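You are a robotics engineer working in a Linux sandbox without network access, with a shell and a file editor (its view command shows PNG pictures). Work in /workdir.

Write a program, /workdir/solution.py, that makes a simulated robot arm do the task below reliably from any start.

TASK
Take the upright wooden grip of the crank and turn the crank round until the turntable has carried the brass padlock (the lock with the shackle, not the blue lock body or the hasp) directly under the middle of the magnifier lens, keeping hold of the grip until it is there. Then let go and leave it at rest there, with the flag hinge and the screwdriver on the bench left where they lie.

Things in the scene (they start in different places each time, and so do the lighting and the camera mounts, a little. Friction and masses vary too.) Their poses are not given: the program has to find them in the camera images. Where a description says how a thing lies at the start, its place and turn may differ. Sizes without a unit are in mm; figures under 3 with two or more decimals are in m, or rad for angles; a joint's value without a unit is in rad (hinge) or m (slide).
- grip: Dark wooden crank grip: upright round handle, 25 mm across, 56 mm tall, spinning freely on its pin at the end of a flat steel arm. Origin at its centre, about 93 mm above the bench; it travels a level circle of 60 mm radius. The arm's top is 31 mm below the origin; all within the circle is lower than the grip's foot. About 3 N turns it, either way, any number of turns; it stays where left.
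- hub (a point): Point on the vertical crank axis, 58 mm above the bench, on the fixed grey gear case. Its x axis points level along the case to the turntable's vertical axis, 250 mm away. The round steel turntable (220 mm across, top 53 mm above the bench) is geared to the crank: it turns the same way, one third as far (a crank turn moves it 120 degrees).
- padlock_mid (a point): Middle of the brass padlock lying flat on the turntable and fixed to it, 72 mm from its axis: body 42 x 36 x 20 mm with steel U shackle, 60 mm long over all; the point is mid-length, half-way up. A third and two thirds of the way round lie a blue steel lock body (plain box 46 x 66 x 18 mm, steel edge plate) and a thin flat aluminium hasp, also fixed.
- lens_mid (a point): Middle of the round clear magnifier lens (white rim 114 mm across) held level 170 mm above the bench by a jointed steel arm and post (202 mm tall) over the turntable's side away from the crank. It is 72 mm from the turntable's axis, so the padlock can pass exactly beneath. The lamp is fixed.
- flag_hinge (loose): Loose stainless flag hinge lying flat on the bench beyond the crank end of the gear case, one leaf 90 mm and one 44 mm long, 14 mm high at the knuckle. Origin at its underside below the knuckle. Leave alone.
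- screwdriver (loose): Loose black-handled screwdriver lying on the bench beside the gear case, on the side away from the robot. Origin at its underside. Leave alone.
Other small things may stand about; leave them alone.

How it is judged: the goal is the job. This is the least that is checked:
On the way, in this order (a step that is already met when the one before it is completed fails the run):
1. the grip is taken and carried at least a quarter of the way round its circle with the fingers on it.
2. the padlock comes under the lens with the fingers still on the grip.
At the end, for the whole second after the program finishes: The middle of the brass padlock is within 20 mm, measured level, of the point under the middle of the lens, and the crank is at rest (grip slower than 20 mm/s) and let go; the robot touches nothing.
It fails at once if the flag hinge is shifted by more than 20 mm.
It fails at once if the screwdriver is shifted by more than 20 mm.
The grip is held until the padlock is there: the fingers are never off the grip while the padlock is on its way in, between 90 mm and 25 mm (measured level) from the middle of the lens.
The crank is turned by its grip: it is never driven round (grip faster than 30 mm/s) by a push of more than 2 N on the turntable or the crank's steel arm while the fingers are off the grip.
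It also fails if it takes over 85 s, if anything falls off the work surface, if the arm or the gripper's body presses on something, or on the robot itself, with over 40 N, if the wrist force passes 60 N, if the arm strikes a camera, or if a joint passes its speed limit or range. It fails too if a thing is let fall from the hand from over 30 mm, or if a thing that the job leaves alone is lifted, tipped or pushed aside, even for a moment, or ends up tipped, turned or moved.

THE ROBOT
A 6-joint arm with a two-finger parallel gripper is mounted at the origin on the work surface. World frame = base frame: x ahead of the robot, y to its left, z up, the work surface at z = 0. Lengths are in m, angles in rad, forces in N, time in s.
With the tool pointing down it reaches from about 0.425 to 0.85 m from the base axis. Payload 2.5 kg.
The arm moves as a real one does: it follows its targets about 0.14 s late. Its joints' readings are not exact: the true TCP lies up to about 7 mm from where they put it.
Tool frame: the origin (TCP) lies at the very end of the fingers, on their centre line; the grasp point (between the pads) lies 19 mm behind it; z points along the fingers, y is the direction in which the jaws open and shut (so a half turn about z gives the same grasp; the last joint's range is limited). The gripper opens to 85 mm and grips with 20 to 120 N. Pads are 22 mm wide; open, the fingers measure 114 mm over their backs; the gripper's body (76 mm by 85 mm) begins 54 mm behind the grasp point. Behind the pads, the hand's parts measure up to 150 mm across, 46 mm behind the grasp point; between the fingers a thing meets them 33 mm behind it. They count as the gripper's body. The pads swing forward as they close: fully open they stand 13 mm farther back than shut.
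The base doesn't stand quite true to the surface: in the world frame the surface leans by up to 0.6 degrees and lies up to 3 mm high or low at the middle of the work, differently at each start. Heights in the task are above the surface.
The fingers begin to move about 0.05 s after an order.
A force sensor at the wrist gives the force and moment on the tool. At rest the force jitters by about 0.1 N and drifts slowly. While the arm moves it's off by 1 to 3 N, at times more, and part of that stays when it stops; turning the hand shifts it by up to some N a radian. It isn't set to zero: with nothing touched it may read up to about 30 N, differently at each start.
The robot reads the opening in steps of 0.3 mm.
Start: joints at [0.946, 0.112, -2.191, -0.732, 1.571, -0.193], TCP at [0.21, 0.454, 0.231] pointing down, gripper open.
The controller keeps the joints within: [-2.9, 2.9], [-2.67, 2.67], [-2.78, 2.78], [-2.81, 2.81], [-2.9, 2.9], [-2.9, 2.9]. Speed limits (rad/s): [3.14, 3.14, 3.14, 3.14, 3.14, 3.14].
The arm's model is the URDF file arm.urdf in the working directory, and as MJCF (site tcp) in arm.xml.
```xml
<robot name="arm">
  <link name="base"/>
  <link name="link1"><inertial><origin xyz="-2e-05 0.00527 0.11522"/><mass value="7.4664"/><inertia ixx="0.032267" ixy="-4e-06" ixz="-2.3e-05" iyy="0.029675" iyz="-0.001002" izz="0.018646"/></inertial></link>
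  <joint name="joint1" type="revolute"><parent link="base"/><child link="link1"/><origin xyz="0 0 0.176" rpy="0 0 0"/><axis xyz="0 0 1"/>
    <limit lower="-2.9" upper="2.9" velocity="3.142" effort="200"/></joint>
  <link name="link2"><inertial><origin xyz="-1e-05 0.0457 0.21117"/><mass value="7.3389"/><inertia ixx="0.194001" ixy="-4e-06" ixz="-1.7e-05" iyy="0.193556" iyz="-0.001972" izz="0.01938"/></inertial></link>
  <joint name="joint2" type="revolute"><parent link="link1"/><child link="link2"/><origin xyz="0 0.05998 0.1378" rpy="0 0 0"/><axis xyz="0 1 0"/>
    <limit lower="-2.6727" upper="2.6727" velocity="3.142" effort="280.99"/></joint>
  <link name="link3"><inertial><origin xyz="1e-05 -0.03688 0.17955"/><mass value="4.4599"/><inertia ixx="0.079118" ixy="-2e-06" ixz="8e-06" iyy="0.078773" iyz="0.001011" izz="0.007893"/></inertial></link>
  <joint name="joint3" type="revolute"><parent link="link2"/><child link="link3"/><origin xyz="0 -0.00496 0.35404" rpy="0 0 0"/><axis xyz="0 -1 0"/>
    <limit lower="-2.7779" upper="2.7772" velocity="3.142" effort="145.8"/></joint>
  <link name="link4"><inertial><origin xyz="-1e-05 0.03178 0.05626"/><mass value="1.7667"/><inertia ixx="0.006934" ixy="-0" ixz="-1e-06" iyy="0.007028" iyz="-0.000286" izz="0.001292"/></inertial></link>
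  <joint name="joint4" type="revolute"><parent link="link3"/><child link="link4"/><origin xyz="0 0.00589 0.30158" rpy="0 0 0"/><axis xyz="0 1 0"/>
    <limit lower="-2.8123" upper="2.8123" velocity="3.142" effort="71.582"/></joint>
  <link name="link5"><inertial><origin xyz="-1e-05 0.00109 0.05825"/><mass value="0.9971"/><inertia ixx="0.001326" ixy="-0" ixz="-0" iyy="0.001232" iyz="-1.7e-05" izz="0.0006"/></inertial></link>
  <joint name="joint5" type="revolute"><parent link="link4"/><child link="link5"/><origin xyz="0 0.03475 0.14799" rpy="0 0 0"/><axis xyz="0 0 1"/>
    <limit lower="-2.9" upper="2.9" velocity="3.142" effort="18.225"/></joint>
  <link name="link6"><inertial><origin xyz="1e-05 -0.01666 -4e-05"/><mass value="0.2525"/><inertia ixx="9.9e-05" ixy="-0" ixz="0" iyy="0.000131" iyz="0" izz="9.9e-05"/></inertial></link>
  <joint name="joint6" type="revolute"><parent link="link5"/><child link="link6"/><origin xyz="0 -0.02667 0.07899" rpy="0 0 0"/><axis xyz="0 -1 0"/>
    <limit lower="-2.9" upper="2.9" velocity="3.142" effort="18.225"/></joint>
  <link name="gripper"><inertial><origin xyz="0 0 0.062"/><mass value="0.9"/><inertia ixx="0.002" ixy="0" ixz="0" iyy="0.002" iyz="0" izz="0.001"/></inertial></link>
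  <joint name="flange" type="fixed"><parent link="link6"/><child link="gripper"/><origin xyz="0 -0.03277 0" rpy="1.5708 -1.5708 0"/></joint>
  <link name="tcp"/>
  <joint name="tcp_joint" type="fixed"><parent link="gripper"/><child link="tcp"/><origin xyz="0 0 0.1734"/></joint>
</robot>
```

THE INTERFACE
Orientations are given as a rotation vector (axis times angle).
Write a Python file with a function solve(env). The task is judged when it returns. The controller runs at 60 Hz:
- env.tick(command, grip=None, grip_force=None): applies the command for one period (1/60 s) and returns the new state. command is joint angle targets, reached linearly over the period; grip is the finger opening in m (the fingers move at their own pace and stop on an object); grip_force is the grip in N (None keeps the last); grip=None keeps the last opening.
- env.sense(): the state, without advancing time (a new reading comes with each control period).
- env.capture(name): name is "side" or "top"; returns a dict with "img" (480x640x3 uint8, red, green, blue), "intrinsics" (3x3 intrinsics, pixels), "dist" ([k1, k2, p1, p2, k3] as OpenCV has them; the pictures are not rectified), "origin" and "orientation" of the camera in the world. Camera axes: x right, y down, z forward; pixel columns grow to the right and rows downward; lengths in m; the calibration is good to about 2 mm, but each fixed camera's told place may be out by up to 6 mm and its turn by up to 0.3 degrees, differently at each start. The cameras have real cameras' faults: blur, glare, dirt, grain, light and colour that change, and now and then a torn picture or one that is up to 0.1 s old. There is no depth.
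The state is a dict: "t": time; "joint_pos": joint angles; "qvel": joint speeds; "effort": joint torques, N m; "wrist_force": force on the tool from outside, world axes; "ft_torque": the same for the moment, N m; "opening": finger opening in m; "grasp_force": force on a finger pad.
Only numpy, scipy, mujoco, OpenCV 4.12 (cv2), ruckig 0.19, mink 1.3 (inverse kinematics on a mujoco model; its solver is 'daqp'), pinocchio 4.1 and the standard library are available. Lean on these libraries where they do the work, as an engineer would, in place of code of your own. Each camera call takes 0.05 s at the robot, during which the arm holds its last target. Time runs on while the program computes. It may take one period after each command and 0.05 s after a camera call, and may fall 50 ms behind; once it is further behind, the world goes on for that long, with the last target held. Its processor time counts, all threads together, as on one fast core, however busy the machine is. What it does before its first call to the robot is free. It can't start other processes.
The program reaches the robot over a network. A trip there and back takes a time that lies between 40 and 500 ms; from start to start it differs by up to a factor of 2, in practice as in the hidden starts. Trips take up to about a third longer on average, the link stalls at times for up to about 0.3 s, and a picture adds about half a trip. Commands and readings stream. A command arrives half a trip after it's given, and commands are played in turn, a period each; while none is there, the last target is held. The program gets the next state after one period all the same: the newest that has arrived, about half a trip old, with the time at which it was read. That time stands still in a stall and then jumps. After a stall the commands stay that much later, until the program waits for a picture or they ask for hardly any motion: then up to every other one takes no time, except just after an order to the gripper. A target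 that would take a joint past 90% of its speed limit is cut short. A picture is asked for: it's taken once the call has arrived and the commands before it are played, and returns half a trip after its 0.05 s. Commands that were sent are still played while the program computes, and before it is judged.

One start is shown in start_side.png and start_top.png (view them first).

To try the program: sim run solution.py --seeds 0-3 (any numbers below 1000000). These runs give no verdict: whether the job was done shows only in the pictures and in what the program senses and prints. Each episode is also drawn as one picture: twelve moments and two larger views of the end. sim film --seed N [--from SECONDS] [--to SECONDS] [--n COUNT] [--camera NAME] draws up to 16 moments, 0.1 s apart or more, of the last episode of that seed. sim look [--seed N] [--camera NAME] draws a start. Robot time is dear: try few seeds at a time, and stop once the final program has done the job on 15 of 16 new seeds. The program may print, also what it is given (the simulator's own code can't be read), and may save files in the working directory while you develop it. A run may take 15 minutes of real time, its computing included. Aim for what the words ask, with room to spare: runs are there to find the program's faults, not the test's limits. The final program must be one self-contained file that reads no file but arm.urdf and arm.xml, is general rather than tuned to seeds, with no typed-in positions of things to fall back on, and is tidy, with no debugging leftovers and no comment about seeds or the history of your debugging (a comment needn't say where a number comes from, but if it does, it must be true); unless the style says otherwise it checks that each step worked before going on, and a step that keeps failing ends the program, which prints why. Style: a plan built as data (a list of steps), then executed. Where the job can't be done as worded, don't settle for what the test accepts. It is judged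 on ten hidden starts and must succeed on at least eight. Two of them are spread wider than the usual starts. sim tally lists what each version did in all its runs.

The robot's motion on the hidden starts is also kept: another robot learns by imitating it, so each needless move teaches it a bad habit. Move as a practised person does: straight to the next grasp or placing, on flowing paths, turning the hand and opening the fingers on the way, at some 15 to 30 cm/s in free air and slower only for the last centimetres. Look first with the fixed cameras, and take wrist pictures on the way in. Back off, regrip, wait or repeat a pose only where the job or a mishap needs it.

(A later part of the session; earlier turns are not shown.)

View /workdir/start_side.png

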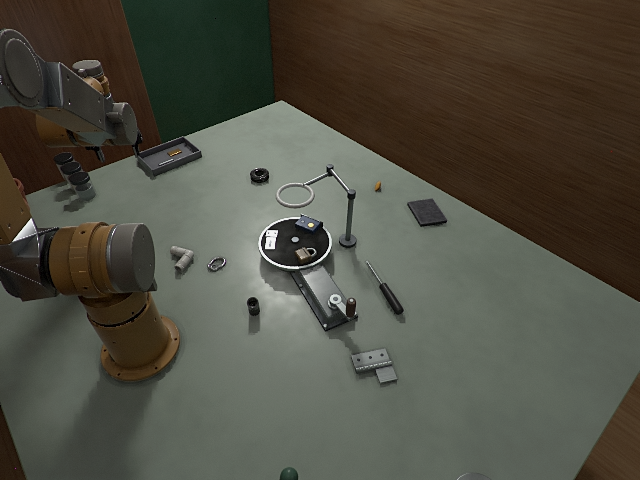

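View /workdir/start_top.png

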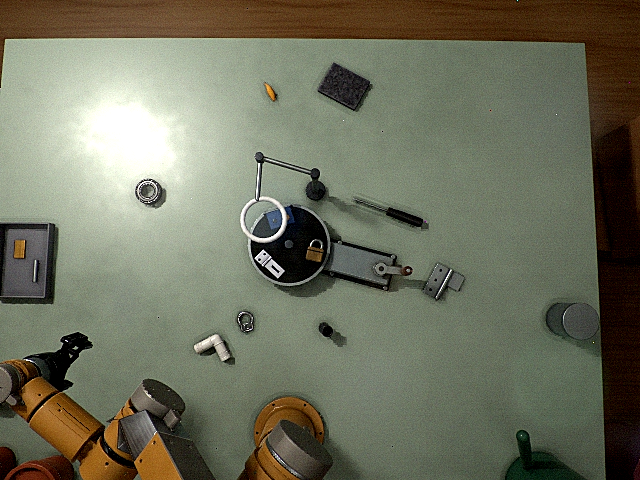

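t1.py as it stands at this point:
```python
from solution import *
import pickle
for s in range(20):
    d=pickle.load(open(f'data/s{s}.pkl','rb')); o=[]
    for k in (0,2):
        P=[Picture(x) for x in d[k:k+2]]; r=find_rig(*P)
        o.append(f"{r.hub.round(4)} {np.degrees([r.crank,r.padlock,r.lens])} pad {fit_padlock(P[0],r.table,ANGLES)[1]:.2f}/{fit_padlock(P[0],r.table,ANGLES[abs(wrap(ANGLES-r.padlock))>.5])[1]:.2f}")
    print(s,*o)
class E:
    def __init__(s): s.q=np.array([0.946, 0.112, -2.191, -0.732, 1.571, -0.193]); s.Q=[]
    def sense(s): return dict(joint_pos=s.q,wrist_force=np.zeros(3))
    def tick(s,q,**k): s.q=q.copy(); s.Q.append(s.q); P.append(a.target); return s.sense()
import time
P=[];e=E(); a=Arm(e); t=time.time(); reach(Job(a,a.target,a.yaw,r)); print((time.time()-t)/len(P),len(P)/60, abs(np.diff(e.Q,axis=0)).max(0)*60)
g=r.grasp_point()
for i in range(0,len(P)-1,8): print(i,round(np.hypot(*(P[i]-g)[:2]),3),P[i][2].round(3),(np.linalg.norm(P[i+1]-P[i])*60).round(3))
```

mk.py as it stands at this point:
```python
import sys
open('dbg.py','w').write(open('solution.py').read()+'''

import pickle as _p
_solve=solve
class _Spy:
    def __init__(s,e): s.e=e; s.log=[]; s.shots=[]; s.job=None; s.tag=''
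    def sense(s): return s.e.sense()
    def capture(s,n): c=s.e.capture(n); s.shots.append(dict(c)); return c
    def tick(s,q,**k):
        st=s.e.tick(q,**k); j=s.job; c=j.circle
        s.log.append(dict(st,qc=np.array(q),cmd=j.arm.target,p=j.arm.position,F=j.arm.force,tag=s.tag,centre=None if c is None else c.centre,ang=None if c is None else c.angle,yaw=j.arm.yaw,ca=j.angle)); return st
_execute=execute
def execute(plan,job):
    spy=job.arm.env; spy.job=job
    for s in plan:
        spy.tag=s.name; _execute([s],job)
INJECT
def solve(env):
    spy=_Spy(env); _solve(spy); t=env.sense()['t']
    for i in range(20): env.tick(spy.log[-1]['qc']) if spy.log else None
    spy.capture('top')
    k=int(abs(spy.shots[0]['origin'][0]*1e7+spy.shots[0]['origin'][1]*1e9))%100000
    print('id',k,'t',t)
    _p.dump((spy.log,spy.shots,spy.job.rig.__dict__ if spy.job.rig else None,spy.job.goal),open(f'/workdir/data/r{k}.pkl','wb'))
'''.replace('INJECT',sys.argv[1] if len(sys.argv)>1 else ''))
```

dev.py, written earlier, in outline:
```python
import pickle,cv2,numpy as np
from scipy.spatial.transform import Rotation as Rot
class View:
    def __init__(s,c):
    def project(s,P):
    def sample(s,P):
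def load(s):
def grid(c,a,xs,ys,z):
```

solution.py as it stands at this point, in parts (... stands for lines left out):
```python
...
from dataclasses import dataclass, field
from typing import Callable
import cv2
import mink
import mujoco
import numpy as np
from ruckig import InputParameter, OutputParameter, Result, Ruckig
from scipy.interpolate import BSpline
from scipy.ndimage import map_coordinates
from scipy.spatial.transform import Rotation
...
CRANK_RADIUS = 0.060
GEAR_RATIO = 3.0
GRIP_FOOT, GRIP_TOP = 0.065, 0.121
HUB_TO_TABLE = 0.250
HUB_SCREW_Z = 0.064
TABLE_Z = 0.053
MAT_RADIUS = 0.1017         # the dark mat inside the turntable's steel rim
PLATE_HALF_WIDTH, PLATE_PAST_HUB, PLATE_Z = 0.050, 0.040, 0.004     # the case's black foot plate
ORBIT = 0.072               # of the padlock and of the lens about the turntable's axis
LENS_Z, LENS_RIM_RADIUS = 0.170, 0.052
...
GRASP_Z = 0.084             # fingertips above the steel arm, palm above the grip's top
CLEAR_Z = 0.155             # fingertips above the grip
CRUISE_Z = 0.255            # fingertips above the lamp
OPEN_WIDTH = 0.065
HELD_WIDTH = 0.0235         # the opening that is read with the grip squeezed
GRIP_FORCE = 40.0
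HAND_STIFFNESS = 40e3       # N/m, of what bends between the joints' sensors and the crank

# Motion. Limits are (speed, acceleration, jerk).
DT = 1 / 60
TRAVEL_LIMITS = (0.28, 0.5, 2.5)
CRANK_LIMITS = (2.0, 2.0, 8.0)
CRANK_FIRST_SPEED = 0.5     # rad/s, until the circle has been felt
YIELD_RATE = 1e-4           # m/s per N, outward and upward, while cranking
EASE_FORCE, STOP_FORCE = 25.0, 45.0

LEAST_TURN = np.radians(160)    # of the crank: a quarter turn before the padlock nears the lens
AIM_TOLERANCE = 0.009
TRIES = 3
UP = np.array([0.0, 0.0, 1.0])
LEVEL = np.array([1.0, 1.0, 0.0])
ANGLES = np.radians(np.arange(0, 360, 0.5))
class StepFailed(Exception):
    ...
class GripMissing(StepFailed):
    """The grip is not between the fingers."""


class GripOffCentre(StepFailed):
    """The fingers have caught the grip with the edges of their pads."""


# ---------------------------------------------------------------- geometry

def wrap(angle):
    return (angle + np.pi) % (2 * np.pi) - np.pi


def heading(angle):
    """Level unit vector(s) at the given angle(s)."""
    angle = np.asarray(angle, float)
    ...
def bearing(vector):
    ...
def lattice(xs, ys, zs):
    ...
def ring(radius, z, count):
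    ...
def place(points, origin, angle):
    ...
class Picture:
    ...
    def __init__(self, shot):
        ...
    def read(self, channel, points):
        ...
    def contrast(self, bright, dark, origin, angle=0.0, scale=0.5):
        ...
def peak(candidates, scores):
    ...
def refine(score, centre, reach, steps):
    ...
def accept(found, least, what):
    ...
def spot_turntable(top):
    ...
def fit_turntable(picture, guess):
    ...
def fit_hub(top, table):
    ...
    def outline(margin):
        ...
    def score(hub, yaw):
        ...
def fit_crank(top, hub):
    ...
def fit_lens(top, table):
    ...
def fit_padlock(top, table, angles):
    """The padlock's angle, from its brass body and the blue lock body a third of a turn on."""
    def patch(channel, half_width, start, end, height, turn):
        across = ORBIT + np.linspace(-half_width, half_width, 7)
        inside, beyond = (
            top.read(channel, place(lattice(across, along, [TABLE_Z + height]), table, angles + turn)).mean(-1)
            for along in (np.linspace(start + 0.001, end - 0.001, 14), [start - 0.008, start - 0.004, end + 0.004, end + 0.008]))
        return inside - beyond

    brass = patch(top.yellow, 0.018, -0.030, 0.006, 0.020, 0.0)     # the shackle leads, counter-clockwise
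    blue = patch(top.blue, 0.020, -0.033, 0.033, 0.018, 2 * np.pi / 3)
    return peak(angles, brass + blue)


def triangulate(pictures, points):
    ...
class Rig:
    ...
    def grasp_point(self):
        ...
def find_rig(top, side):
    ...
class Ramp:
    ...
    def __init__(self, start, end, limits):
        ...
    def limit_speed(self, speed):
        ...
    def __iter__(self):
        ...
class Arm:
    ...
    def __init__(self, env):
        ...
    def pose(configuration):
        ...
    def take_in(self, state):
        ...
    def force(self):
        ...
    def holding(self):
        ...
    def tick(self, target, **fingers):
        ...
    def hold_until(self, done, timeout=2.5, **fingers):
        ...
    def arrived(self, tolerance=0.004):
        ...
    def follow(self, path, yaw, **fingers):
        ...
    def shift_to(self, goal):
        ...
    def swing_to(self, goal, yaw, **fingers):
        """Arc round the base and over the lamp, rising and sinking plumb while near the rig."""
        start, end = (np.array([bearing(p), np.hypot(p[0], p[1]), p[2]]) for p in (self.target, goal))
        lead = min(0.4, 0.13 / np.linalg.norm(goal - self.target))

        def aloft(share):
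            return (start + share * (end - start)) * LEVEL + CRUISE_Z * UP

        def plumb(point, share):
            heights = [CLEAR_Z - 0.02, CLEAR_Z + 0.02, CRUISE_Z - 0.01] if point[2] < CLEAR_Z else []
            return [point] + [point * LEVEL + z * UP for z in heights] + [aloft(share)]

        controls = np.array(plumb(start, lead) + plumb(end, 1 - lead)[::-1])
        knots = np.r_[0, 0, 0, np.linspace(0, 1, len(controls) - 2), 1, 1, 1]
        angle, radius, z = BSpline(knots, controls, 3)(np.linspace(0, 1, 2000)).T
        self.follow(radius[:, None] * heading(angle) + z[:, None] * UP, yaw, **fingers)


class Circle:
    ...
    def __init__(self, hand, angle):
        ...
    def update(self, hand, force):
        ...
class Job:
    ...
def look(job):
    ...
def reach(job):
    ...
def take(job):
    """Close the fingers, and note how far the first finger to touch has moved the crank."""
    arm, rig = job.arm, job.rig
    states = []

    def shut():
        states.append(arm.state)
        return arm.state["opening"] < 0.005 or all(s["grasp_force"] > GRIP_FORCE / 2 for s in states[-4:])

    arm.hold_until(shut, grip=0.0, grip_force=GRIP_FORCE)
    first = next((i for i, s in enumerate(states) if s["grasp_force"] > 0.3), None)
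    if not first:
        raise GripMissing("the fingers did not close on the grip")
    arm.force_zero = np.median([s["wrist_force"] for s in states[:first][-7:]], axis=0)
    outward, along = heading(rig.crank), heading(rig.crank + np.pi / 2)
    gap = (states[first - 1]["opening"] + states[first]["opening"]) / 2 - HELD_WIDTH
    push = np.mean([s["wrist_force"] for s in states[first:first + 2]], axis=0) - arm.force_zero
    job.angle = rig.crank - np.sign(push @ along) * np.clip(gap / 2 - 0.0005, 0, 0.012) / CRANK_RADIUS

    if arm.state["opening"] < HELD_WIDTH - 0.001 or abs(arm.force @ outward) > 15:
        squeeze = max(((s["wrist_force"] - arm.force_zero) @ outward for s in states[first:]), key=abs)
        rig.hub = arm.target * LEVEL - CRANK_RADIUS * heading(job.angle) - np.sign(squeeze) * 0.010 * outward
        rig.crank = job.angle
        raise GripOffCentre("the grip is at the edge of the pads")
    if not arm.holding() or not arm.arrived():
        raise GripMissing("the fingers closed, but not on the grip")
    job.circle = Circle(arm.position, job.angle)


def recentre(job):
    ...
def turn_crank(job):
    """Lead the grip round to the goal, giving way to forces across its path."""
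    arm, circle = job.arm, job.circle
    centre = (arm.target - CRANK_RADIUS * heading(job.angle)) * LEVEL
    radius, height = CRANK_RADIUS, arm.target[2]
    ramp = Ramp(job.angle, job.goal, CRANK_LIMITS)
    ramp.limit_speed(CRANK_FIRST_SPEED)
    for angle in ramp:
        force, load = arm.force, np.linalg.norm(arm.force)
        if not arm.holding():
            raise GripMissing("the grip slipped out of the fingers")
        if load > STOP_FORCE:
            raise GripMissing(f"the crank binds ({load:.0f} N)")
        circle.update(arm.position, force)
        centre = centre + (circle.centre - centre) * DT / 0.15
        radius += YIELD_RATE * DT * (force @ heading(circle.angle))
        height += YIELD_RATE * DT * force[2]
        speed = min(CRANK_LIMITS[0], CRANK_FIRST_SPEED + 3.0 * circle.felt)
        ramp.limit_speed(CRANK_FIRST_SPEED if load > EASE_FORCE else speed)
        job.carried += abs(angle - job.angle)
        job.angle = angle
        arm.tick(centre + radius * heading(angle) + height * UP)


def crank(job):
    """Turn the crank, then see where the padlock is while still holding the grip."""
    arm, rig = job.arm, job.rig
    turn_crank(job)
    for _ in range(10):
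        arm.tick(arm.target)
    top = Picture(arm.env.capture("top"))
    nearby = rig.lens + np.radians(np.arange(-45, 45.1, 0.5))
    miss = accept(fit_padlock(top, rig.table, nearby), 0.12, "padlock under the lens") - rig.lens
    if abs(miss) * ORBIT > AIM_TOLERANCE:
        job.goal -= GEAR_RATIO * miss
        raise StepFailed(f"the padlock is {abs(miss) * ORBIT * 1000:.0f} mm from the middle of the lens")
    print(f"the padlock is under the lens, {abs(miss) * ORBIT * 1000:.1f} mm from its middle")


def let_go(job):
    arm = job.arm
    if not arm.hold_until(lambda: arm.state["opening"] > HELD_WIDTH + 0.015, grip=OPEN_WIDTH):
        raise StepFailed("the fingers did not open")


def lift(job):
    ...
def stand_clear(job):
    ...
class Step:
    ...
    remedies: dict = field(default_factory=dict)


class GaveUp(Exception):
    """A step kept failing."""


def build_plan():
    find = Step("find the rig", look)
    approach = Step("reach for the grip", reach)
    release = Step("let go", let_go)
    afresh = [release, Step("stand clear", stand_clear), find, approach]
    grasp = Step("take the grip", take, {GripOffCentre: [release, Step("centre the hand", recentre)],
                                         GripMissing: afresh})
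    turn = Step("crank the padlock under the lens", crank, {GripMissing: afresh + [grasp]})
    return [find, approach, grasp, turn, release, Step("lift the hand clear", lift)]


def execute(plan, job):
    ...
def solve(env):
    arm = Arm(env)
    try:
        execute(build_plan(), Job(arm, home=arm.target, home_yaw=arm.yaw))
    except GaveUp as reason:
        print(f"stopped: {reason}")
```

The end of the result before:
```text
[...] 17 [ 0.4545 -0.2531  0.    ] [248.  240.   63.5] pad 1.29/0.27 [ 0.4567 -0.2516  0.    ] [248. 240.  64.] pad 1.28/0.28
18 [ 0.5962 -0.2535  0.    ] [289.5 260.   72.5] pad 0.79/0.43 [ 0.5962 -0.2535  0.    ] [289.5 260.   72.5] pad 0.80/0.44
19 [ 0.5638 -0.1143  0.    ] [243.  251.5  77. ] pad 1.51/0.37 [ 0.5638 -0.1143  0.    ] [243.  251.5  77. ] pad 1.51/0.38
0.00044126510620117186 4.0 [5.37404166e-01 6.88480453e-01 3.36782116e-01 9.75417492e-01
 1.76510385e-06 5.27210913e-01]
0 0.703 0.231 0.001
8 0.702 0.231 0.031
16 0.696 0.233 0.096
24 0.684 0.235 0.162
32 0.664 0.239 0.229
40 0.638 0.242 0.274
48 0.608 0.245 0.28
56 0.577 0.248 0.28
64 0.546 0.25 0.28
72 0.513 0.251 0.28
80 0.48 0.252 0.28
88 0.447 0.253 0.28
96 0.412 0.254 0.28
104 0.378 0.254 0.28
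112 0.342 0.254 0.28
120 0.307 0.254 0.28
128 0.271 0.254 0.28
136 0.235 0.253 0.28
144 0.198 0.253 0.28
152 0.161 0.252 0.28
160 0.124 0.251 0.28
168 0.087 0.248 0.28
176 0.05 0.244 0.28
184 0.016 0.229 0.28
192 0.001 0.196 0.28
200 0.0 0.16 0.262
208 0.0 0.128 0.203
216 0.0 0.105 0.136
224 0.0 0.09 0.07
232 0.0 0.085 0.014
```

```bash
cd /workdir; python3 - <<'E'
s=open('solution.py').read()
a=s.index("        across = ORBIT + np.linspace(-half_width"); b=s.index("    brass = patch(")
s=s[:a]+'''        mat = np.median(top.read(channel, place(ring(0.028, TABLE_Z, 24), table, 0.0)))

        def tint(along):
            points = lattice(ORBIT + np.linspace(-half_width, half_width, 7), along, [TABLE_Z + height])
            return np.maximum(top.read(channel, place(points, table, angles + turn)), mat).mean(-1)

        return (tint(np.linspace(start + 0.001, end - 0.001, 14))
                - tint([start - 0.008, start - 0.004, end + 0.004, end + 0.008]))

'''+s[b:]
s=s.replace("heights = [CLEAR_Z - 0.02, CLEAR_Z + 0.02, CRUISE_Z - 0.01] if point[2] < CLEAR_Z else []","heights = [GRIP_TOP, CRUISE_Z - 0.035] if point[2] < CLEAR_Z else []").replace("0.13 / np.linalg","0.15 / np.linalg")
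open('solution.py','w').write(s)
E
python3 t1.py | cut -c1-75| sed -n '1,21p;40,60p'; python3 mk.py; sim run dbg.py --seeds 0-3 | tee run.log; python3 an.py v
```

View /workdir/pics/r.png

View /workdir/pics/r2.png

```text
0 [ 0.571  -0.0903  0.    ] [333. 289. 100.] pad 0.81/0.15 [ 0.5708 -0.0902
1 [0.5795 0.0173 0.    ] [232.5 276.5 112. ] pad 1.46/0.11 [0.5795 0.0173 0
2 [ 0.4234 -0.2059  0.    ] [317.  260.5  28. ] pad 1.12/0.08 [ 0.4245 -0.2
3 [ 0.4504 -0.326   0.    ] [222.5 248.5  65.5] pad 1.27/0.14 [ 0.4504 -0.3
4 [ 0.627 -0.135  0.   ] [347.  289.   62.5] pad 0.99/0.06 [ 0.6269 -0.1351
5 [ 0.4876 -0.1563  0.    ] [231.  246.5  46.5] pad 0.81/0.24 [ 0.4876 -0.1
6 [ 0.491  -0.1104  0.    ] [149.5 205.5  43. ] pad 1.76/0.15 [ 0.491  -0.1
7 [ 0.5667 -0.129   0.    ] [349.5 288.  101.5] pad 1.20/0.14 [ 0.567  -0.1
8 [0.5333 0.0207 0.    ] [210.  239.5  67. ] pad 1.64/0.18 [0.5333 0.0207 0
9 [ 0.6237 -0.2377  0.    ] [235.5 258.5 111.5] pad 1.25/0.11 [ 0.6237 -0.2
10 [ 0.5281 -0.0874  0.    ] [188.  229.   87.5] pad 1.68/0.12 [ 0.5281 -0.
11 [ 0.5235 -0.2255  0.    ] [274.  253.   44.5] pad 0.65/0.03 [ 0.5237 -0.
12 [ 0.4672 -0.0692  0.    ] [257.5 263.   62. ] pad 1.20/0.13 [ 0.467  -0.
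13 [ 0.5615 -0.1671  0.    ] [253.5 250.   43. ] pad 1.02/0.14 [ 0.5615 -0.
14 [ 0.5327 -0.1877  0.    ] [230.  264.5 111.5] pad 1.40/0.10 [ 0.5327 -0.
15 [ 0.572  -0.0132  0.    ] [238. 251.  68.] pad 0.87/0.08 [ 0.5715 -0.013
16 [ 0.4735 -0.0564  0.    ] [277.  257.5  87. ] pad 1.11/0.10 [ 0.4745 -0.
17 [ 0.4545 -0.2531  0.    ] [248.  240.   63.5] pad 1.37/0.15 [ 0.4567 -0.
18 [ 0.5962 -0.2535  0.    ] [289.5 259.5  72.5] pad 0.81/0.13 [ 0.5962 -0.
19 [ 0.5638 -0.1143  0.    ] [243. 252.  77.] pad 1.58/0.16 [ 0.5638 -0.114
0.000471414926226047 3.8833333333333333 [5.37360559e-01 6.75700468e-01 2.32
136 0.234 0.248 0.28
144 0.198 0.246 0.28
152 0.161 0.243 0.28
160 0.124 0.239 0.28
168 0.088 0.232 0.28
176 0.053 0.219 0.28
184 0.024 0.196 0.28
192 0.008 0.163 0.266
200 0.002 0.131 0.211
208 0.0 0.107 0.145
216 0.0 0.092 0.078
224 0.0 0.085 0.019
seed 0: ran (15.77 s)
  peaks (forces smoothed over 0.04 s; joint_speed as a share of its limit): {'wrist_N': 16.66, 'joint_speed': 0.21}
  printed:
    the padlock is under the lens, 0.6 mm from its middle
    id 90329 t 13.575
seed 1: ran (15.27 s)
  peaks (forces smoothed over 0.04 s; joint_speed as a share of its limit): {'wrist_N': 22.87, 'joint_speed': 0.28}
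  printed:
    the padlock is under the lens, 0.6 mm from its middle
    id 71601 t 13.0417
seed 2: ran (15.25 s)
  peaks (forces smoothed over 0.04 s; joint_speed as a share of its limit): {'wrist_N': 13.52, 'joint_speed': 0.29}
  printed:
    the padlock is under the lens, 0.6 mm from its middle
    id 29207 t 12.975
seed 3: ran (16.85 s)
  peaks (forces smoothed over 0.04 s; joint_speed as a share of its limit): {'wrist_N': 13.59, 'joint_speed': 0.27}
  printed:
    the padlock is under the lens, 1.3 mm from its middle
    id 79356 t 14.6083
seed 0 drawn, picture: /workdir/pics/film_26_0.png
seed 1 drawn, picture: /workdir/pics/film_26_1.png
seed 2 drawn, picture: /workdir/pics/film_26_2.png
seed 3 drawn, picture: /workdir/pics/film_26_3.png
4 run
0 turn 513 hub r 0.578 Fmax 17.4 padoff -0.2 tan err 4.3 after touch -2.8 open 23.5-23.5 gf 40 final miss 0.6 m 0.93 {'reach': 3.9, 'take ': 0.7, 'crank': 6.3, 'let g': 0.4, 'lift ': 1.1}
1 turn -493 hub r 0.580 Fmax 25.4 padoff -1.9 tan err 4.4 after touch -2.3 open 23.5-23.5 gf 40 final miss -0.6 m 0.70 {'reach': 3.4, 'take ': 0.7, 'crank': 6.1, 'let g': 0.5, 'lift ': 1.2}
2 turn 382 hub r 0.471 Fmax 14.1 padoff 1.3 tan err -2.2 after touch -1.0 open 23.5-23.5 gf 40 final miss 0.6 m 1.28 {'reach': 4.1, 'take ': 0.7, 'crank': 5.1, 'let g': 0.5, 'lift ': 1.2}
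3 turn 531 hub r 0.556 Fmax 15.1 padoff -4.3 tan err -0.7 after touch -0.1 open 23.5-23.5 gf 40 final miss 1.3 m 1.23 {'reach': 4.6, 'take ': 0.7, 'crank': 6.4, 'let g': 0.5, 'lift ': 1.2}
```

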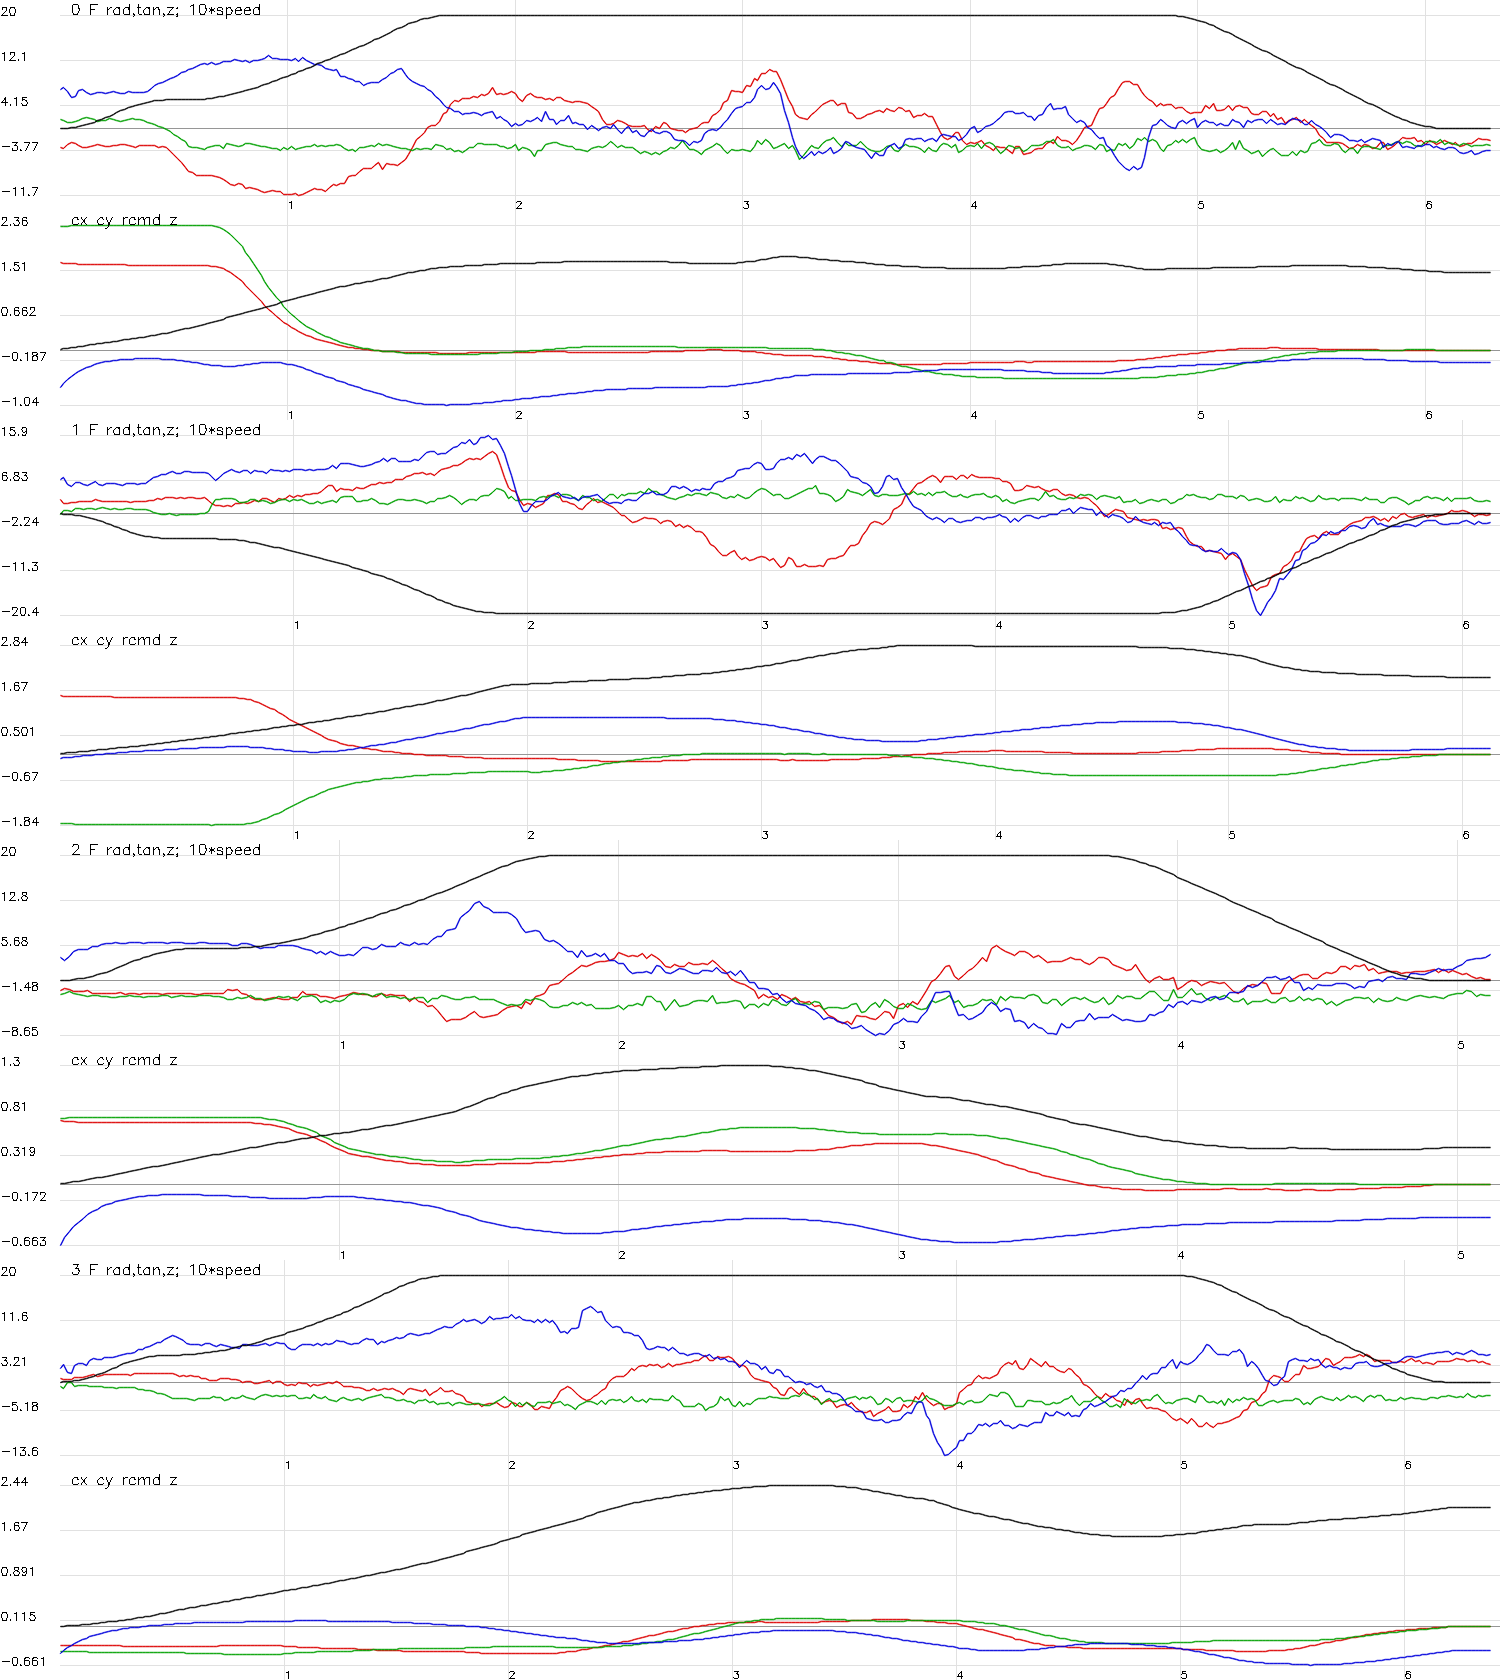

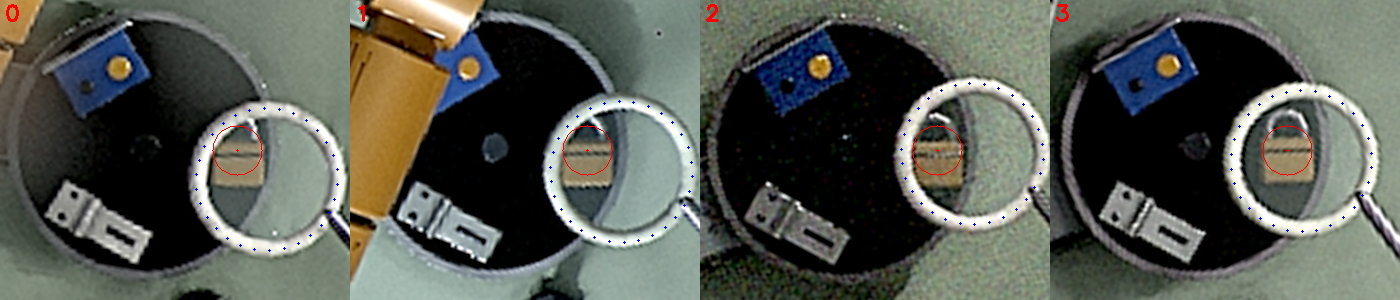

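```bash
cd /workdir; python3 - <<'E'
s=open('solution.py').read()
def rep(a,b):
    global s
    assert s.count(a)==1,a
    s=s.replace(a,b)
rep('''

# ---------------------------------------------------------------- geometry''','''

class CrankBinds(StepFailed):
    """The hand strains against the crank."""


# ---------------------------------------------------------------- geometry''')
rep('raise GripMissing(f"the crank binds','raise CrankBinds(f"the crank binds')
rep('''    if not first:
        raise''','''    if not first or states[first]["opening"] < 0.008:
        raise''')
a=s.index("def crank(job):"); b=s.index("def let_go")
s=s[:a]+'''def relax(job):
    """Keep hold of the grip and move with the force until it has gone down."""
    arm = job.arm
    for _ in range(round(4.0 / DT)):
        arm.tick(arm.target + YIELD_RATE * DT * arm.force)
        if np.linalg.norm(arm.force) < EASE_FORCE / 2:
            return
    raise StepFailed("the force on the hand does not go down")


def padlock_miss(job):
    """The angle by which a fresh picture shows the padlock to be past the lens."""
    top = Picture(job.arm.env.capture("top"))
    table = accept(fit_turntable(top, job.rig.table), 0.3, "turntable")
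    lens = accept(fit_lens(top, table), 0.3, "lens")
    nearby = lens + np.radians(np.arange(-45, 45.1, 0.5))
    return accept(fit_padlock(top, table, nearby), 0.15, "padlock under the lens") - lens


def crank(job):
    """Turn the crank, then see where the padlock is while still holding the grip."""
    turn_crank(job)
    for _ in range(round(SETTLE_TIME / DT)):
        job.arm.tick(job.arm.target)
    miss = padlock_miss(job)
    if abs(miss) * ORBIT > AIM_TOLERANCE:   # one picture may be faulty: look again before moving
        miss = min(miss, padlock_miss(job), key=abs)
    distance = abs(miss) * ORBIT
    if distance > AIM_TOLERANCE:
        job.goal -= GEAR_RATIO * miss
        raise StepFailed(f"the padlock is {distance * 1000:.0f} mm from the middle of the lens")
    print(f"the padlock is under the lens, {distance * 1000:.1f} mm from its middle")


'''+s[b:]
rep('DT = 1 / 60\n','DT = 1 / 60\nSETTLE_TIME = 0.15          # s, for the arm to catch up with its target\n')
rep('''crank, {GripMissing: afresh + [grasp]})''','''crank, {CrankBinds: [Step("ease off", relax)],
                                                            GripMissing: afresh + [grasp]})''')
rep('''    try:
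        execute(build_plan(), Job(arm, home=arm.target, home_yaw=arm.yaw))
    except GaveUp as reason:
        print(f"stopped: {reason}")
''','''    job = Job(arm, home=arm.target, home_yaw=arm.yaw)
    work, leave = build_plan()
    for steps in (work, leave):
        try:
            execute(steps, job)
        except GaveUp as reason:
            print(f"stopped: {reason}")
        if arm.target[2] >= CLEAR_Z:
            break
''')
rep('''    return [find, approach, grasp, turn, release, Step("lift the hand clear", lift)]''','''    return [find, approach, grasp, turn], [release, Step("lift the hand clear", lift)]''')
rep('''def build_plan():
''','''def build_plan():
    """The steps of the work, and those that take the hand off the crank however the work ends."""
''')
open('solution.py','w').write(s)
E
python3 - <<'E'
import pickle,glob,cv2,numpy as np
# look for torn frames: row shifts between two pictures of the same still scene
for f in sorted(glob.glob('/workdir/data/s*.pkl')):
    d=pickle.load(open(f,'rb'))
    for k in (0,1):
        a,b=[cv2.GaussianBlur(d[k+j]['img'].astype('f4').mean(-1),(0,0),1) for j in (0,2)]
        e=np.abs(a/a.mean()-b/b.mean()); r=np.percentile(e,98,axis=1)
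        if r.max()>.15: print(f,k,r.max().round(2),np.where(r>.1)[0][[0,-1]],(r>.1).sum())
E
inj(){ python3 mk.py "
_fr=find_rig; _n=[0]
def find_rig(a,b):
    r=_fr(a,b)
    if not _n[0]: r.hub=r.hub+$1*heading(r.crank)+$2*heading(r.crank+np.pi/2); r.padlock+=$3
    _n[0]+=1; return r
$5
"; echo "== rad $1 tan $2 pad $3"; sim run dbg.py --seeds $4 > run.log; grep -v drawn run.log; python3 an.py; }
declare -f inj > inj.sh
inj 0.009 -0.006 0.2 0; inj 0.014 0 0 0; inj -0.019 0 0 0
```

```text
/workdir/data/s1.pkl 1 0.43 [59 94] 32
/workdir/data/s10.pkl 1 0.26 [ 19 479] 321
/workdir/data/s11.pkl 0 0.47 [  8 479] 410
/workdir/data/s11.pkl 1 0.61 [  6 479] 418
/workdir/data/s12.pkl 1 0.45 [ 11 479] 381
/workdir/data/s14.pkl 0 0.66 [ 32 471] 398
/workdir/data/s14.pkl 1 0.25 [ 94 106] 13
/workdir/data/s15.pkl 1 0.45 [54 91] 38
/workdir/data/s17.pkl 0 0.21 [ 64 479] 267
/workdir/data/s2.pkl 0 0.15 [  0 471] 176
/workdir/data/s4.pkl 0 0.24 [  0 472] 328
/workdir/data/s4.pkl 1 0.18 [ 21 479] 111
/workdir/data/s6.pkl 0 0.25 [  0 479] 382
/workdir/data/s6.pkl 1 0.35 [  0 472] 284
/workdir/data/s8.pkl 0 0.48 [ 56 479] 367
== rad 0.009 tan -0.006 pad 0.2
seed 0: ran (17.9 s)
  peaks (forces smoothed over 0.04 s; joint_speed as a share of its limit): {'wrist_N': 15.11, 'joint_speed': 0.21}
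  printed:
    'crank the padlock under the lens': the padlock is 13 mm from the middle of the lens; trying again
    the padlock is under the lens, 0.6 mm from its middle
    id 90329 t 15.7083
1 run
0 turn 510 hub r 0.585 Fmax 15.9 padoff 8.8 tan err 10.3 after touch -1.5 open 23.5-23.5 gf 40 final miss -0.6 m 0.93 {'reach': 3.9, 'take ': 0.7, 'crank': 7.5, 'let g': 0.4, 'lift ': 1.1}
== rad 0.014 tan 0 pad 0
seed 0: ran (15.8 s)
  peaks (forces smoothed over 0.04 s; joint_speed as a share of its limit): {'wrist_N': 15.19, 'joint_speed': 0.2}
  printed:
    the padlock is under the lens, 1.3 mm from its middle
    id 90329 t 13.6083
1 run
0 turn 513 hub r 0.591 Fmax 15.8 padoff 12.6 tan err 4.3 after touch -1.5 open 23.0-23.0 gf 39 final miss 0.6 m 0.92 {'reach': 3.9, 'take ': 0.7, 'crank': 6.3, 'let g': 0.4, 'lift ': 1.1}
== rad -0.019 tan 0 pad 0
seed 0: ran (17.52 s)
  peaks (forces smoothed over 0.04 s; joint_speed as a share of its limit): {'wrist_N': 17.39, 'joint_speed': 0.22}
  printed:
    'take the grip': the grip is at the edge of the pads; trying again
    the padlock is under the lens, 1.3 mm from its middle
    id 90329 t 15.325
1 run
0 turn 513 hub r 0.570 Fmax 17.9 padoff -7.6 tan err 4.4 after touch 1.3 open 23.0-23.0 gf 39 final miss 0.6 m 0.93 {'reach': 3.8, 'take ': 0.7, 'let g': 1.0, 'centr': 1.2, 'crank': 6.3, 'lift ': 1.1}
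```

```bash
cd /workdir; python3 - <<'E'
import pickle,cv2,numpy as np
R=[]
for s,k in ((11,0),(14,0),(1,1),(15,1)):
    d=pickle.load(open(f'data/s{s}.pkl','rb')); a,b=d[k]['img'],d[k+2]['img']
    R.append(cv2.resize(np.hstack([a,b,(128+2*(a.astype(int)-b)).clip(0,255).astype('u1')]),None,fx=.8,fy=.8,interpolation=cv2.INTER_AREA))
cv2.imwrite('pics/r.png',np.vstack(R)[...,::-1])
E
```

View /workdir/pics/r.png

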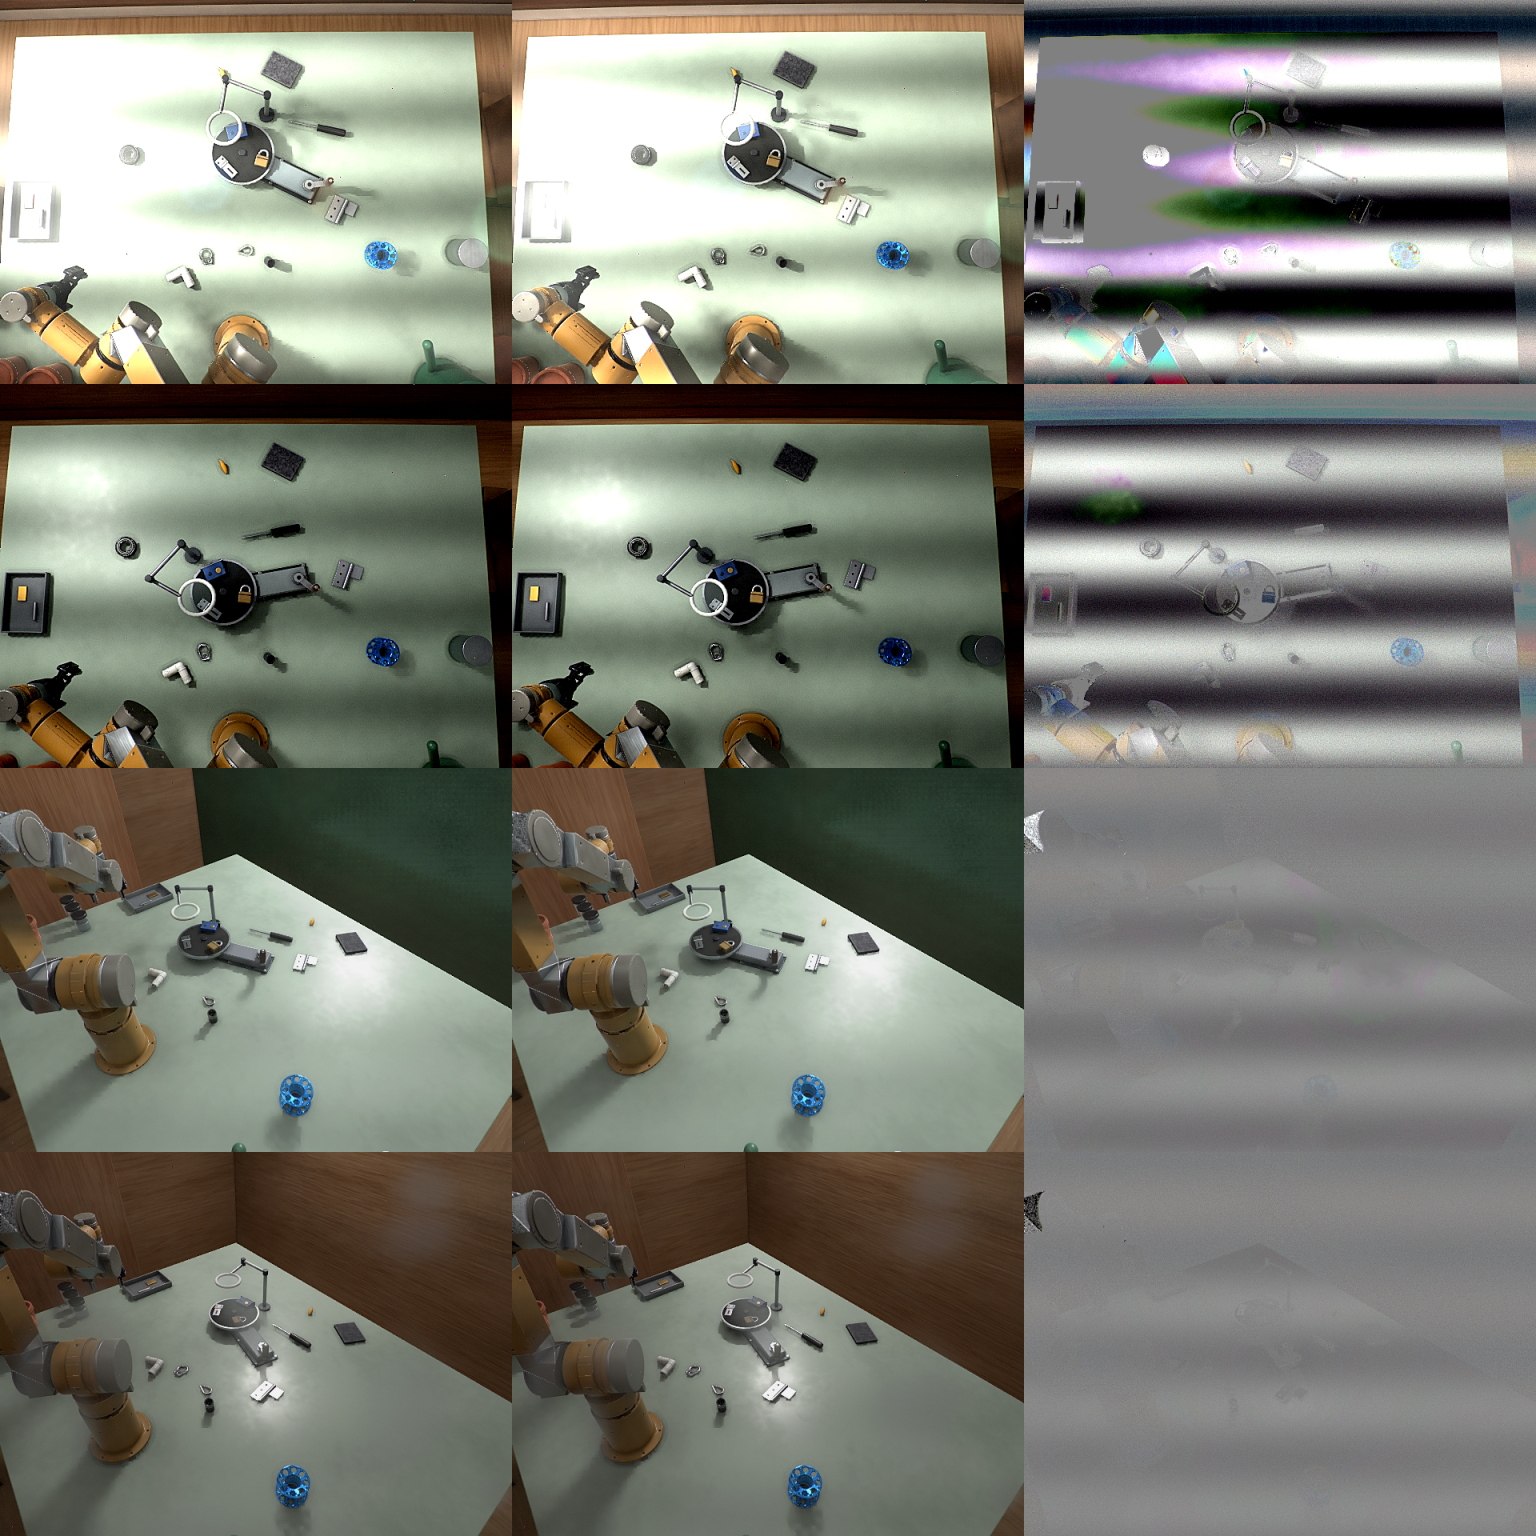

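```bash
cd /workdir; seq 100 179 | xargs -P3 -I{} sim look --seed {} --camera top >/dev/null; cat > t3.py <<'E'
from solution import *
import pickle
D=[pickle.load(open(f'data/s{s}.pkl','rb'))[0] for s in range(20)]
cal=dict(D[0]); cal['origin']=np.mean([d['origin'] for d in D],0); cal['orientation']=Rotation.from_rotvec([d['orientation'] for d in D]).mean().as_rotvec()
R=[]
for s in range(100,180):
    im=cv2.imread(f'pics/look_{s}.png'); cal['img']=im[...,::-1]; p=Picture(cal)
    t,a=fit_turntable(p,spot_turntable(p)); h,b=fit_hub(p,t); c,cc=fit_crank(p,h); l,d=fit_lens(p,t); k,e=fit_padlock(p,t,ANGLES); y=bearing(h-t)
    import dev; v=dev.View(cal); im=v.sample(dev.grid(t,y,np.arange(-.17,.36,.002),np.arange(.13,-.13,-.002),.07))[...,::-1].clip(0,255).astype('u1').copy()
    for q,z,r in ((h,.064,3),(h+.06*heading(c),.121,9),(t+ORBIT*heading(l),.17,20),(t+ORBIT*heading(k),.07,3)):
        q=q*LEVEL+z*UP; q=v.o+(q-v.o)*(.07-v.o[2])/(q[2]-v.o[2])-t; cv2.circle(im,(int((q@heading(y)+.17)/.002),int((.13-q@heading(y+np.pi/2))/.002)),r,(0,0,255))
    cv2.putText(im,str(s),(200,14),0,.5,(255,0,0),2)
    R.append((s,[a,b,cc,d,e],np.degrees([y,wrap(c-y),wrap(l-y-np.pi),wrap(k-y)]),np.hypot(*h[:2]),im))
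S=np.array([r[1] for r in R]); print('lowest',np.sort(S,0)[:5].round(2),np.argsort(S,0)[:5]+100); A=np.array([r[2] for r in R]); print(A.min(0),A.max(0),np.sort([r[3] for r in R])[[0,1,2,-1]])
cv2.imwrite('pics/r.png',np.vstack([np.hstack([r[4] for r in R[i:i+8]]) for i in range(0,80,8)]))
E
python3 t3.py
```

View /workdir/pics/r.png

```bash
cd /workdir; . inj.sh; inj 0.04 0 0 1; inj 0 0 0 1 "STOP_FORCE=17.; EASE_FORCE=14."
```

```text
[ WARN:0@0.608] global loadsave.cpp:275 findDecoder imread_('pics/look_100.png'): can't open/read file: check file path/integrity
Traceback (most recent call last):
  File "/workdir/t3.py", line 7, in <module>
    im=cv2.imread(f'pics/look_{s}.png'); cal['img']=im[...,::-1]; p=Picture(cal)
                                                    ~~^^^^^^^^^^
TypeError: 'NoneType' object is not subscriptable
```

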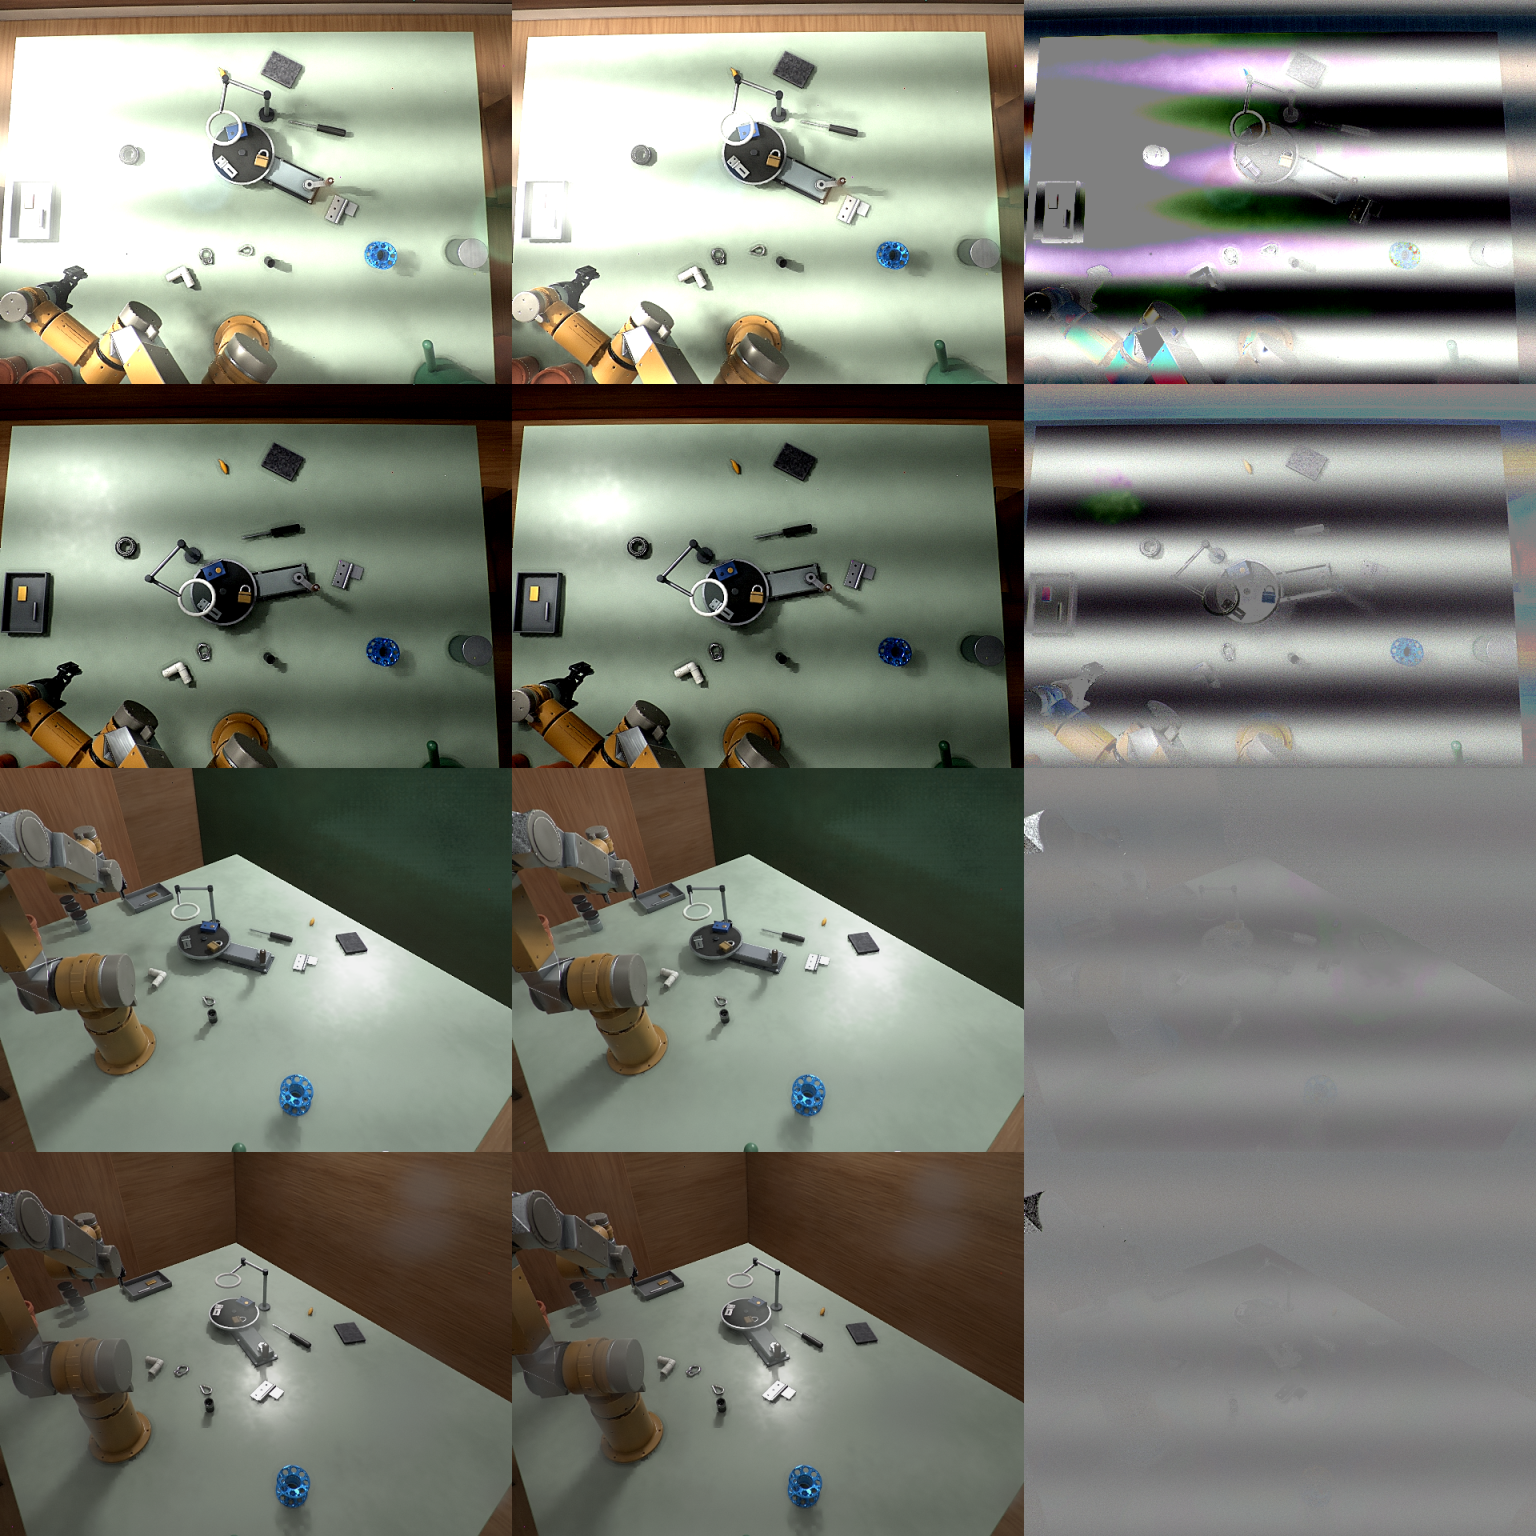

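```text
== rad 0.04 tan 0 pad 0
seed 1: ran (24.65 s)
  peaks (forces smoothed over 0.04 s; joint_speed as a share of its limit): {'wrist_N': 25.79, 'joint_speed': 0.3}
  printed:
    'take the grip': the fingers did not close on the grip; trying again
    the padlock is under the lens, 3.1 mm from its middle
    id 71601 t 22.4167
1 run
1 turn -493 hub r 0.580 Fmax 28.3 padoff -1.9 tan err 4.4 after touch -2.3 open 23.5-23.5 gf 40 final miss -0.6 m 0.68 {'reach': 7.5, 'take ': 0.8, 'let g': 1.1, 'stand': 3.7, 'crank': 6.1, 'lift ': 1.2}
== rad 0 tan 0 pad 0
seed 1: ran (17.3 s)
  peaks (forces smoothed over 0.04 s; joint_speed as a share of its limit): {'wrist_N': 19.08, 'joint_speed': 0.28}
  printed:
    'crank the padlock under the lens': the crank binds (17 N); trying again
    'crank the padlock under the lens': the crank binds (19 N); trying again
    the padlock is under the lens, 3.1 mm from its middle
    id 71601 t 15.075
1 run
1 turn -493 hub r 0.580 Fmax 16.1 padoff -2.9 tan err 4.7 after touch -2.0 open 23.5-23.5 gf 41 final miss -0.6 m 0.68 {'reach': 3.4, 'take ': 0.7, 'crank': 1.7, 'ease ': 6.5, 'let g': 0.5, 'lift ': 1.2}
```

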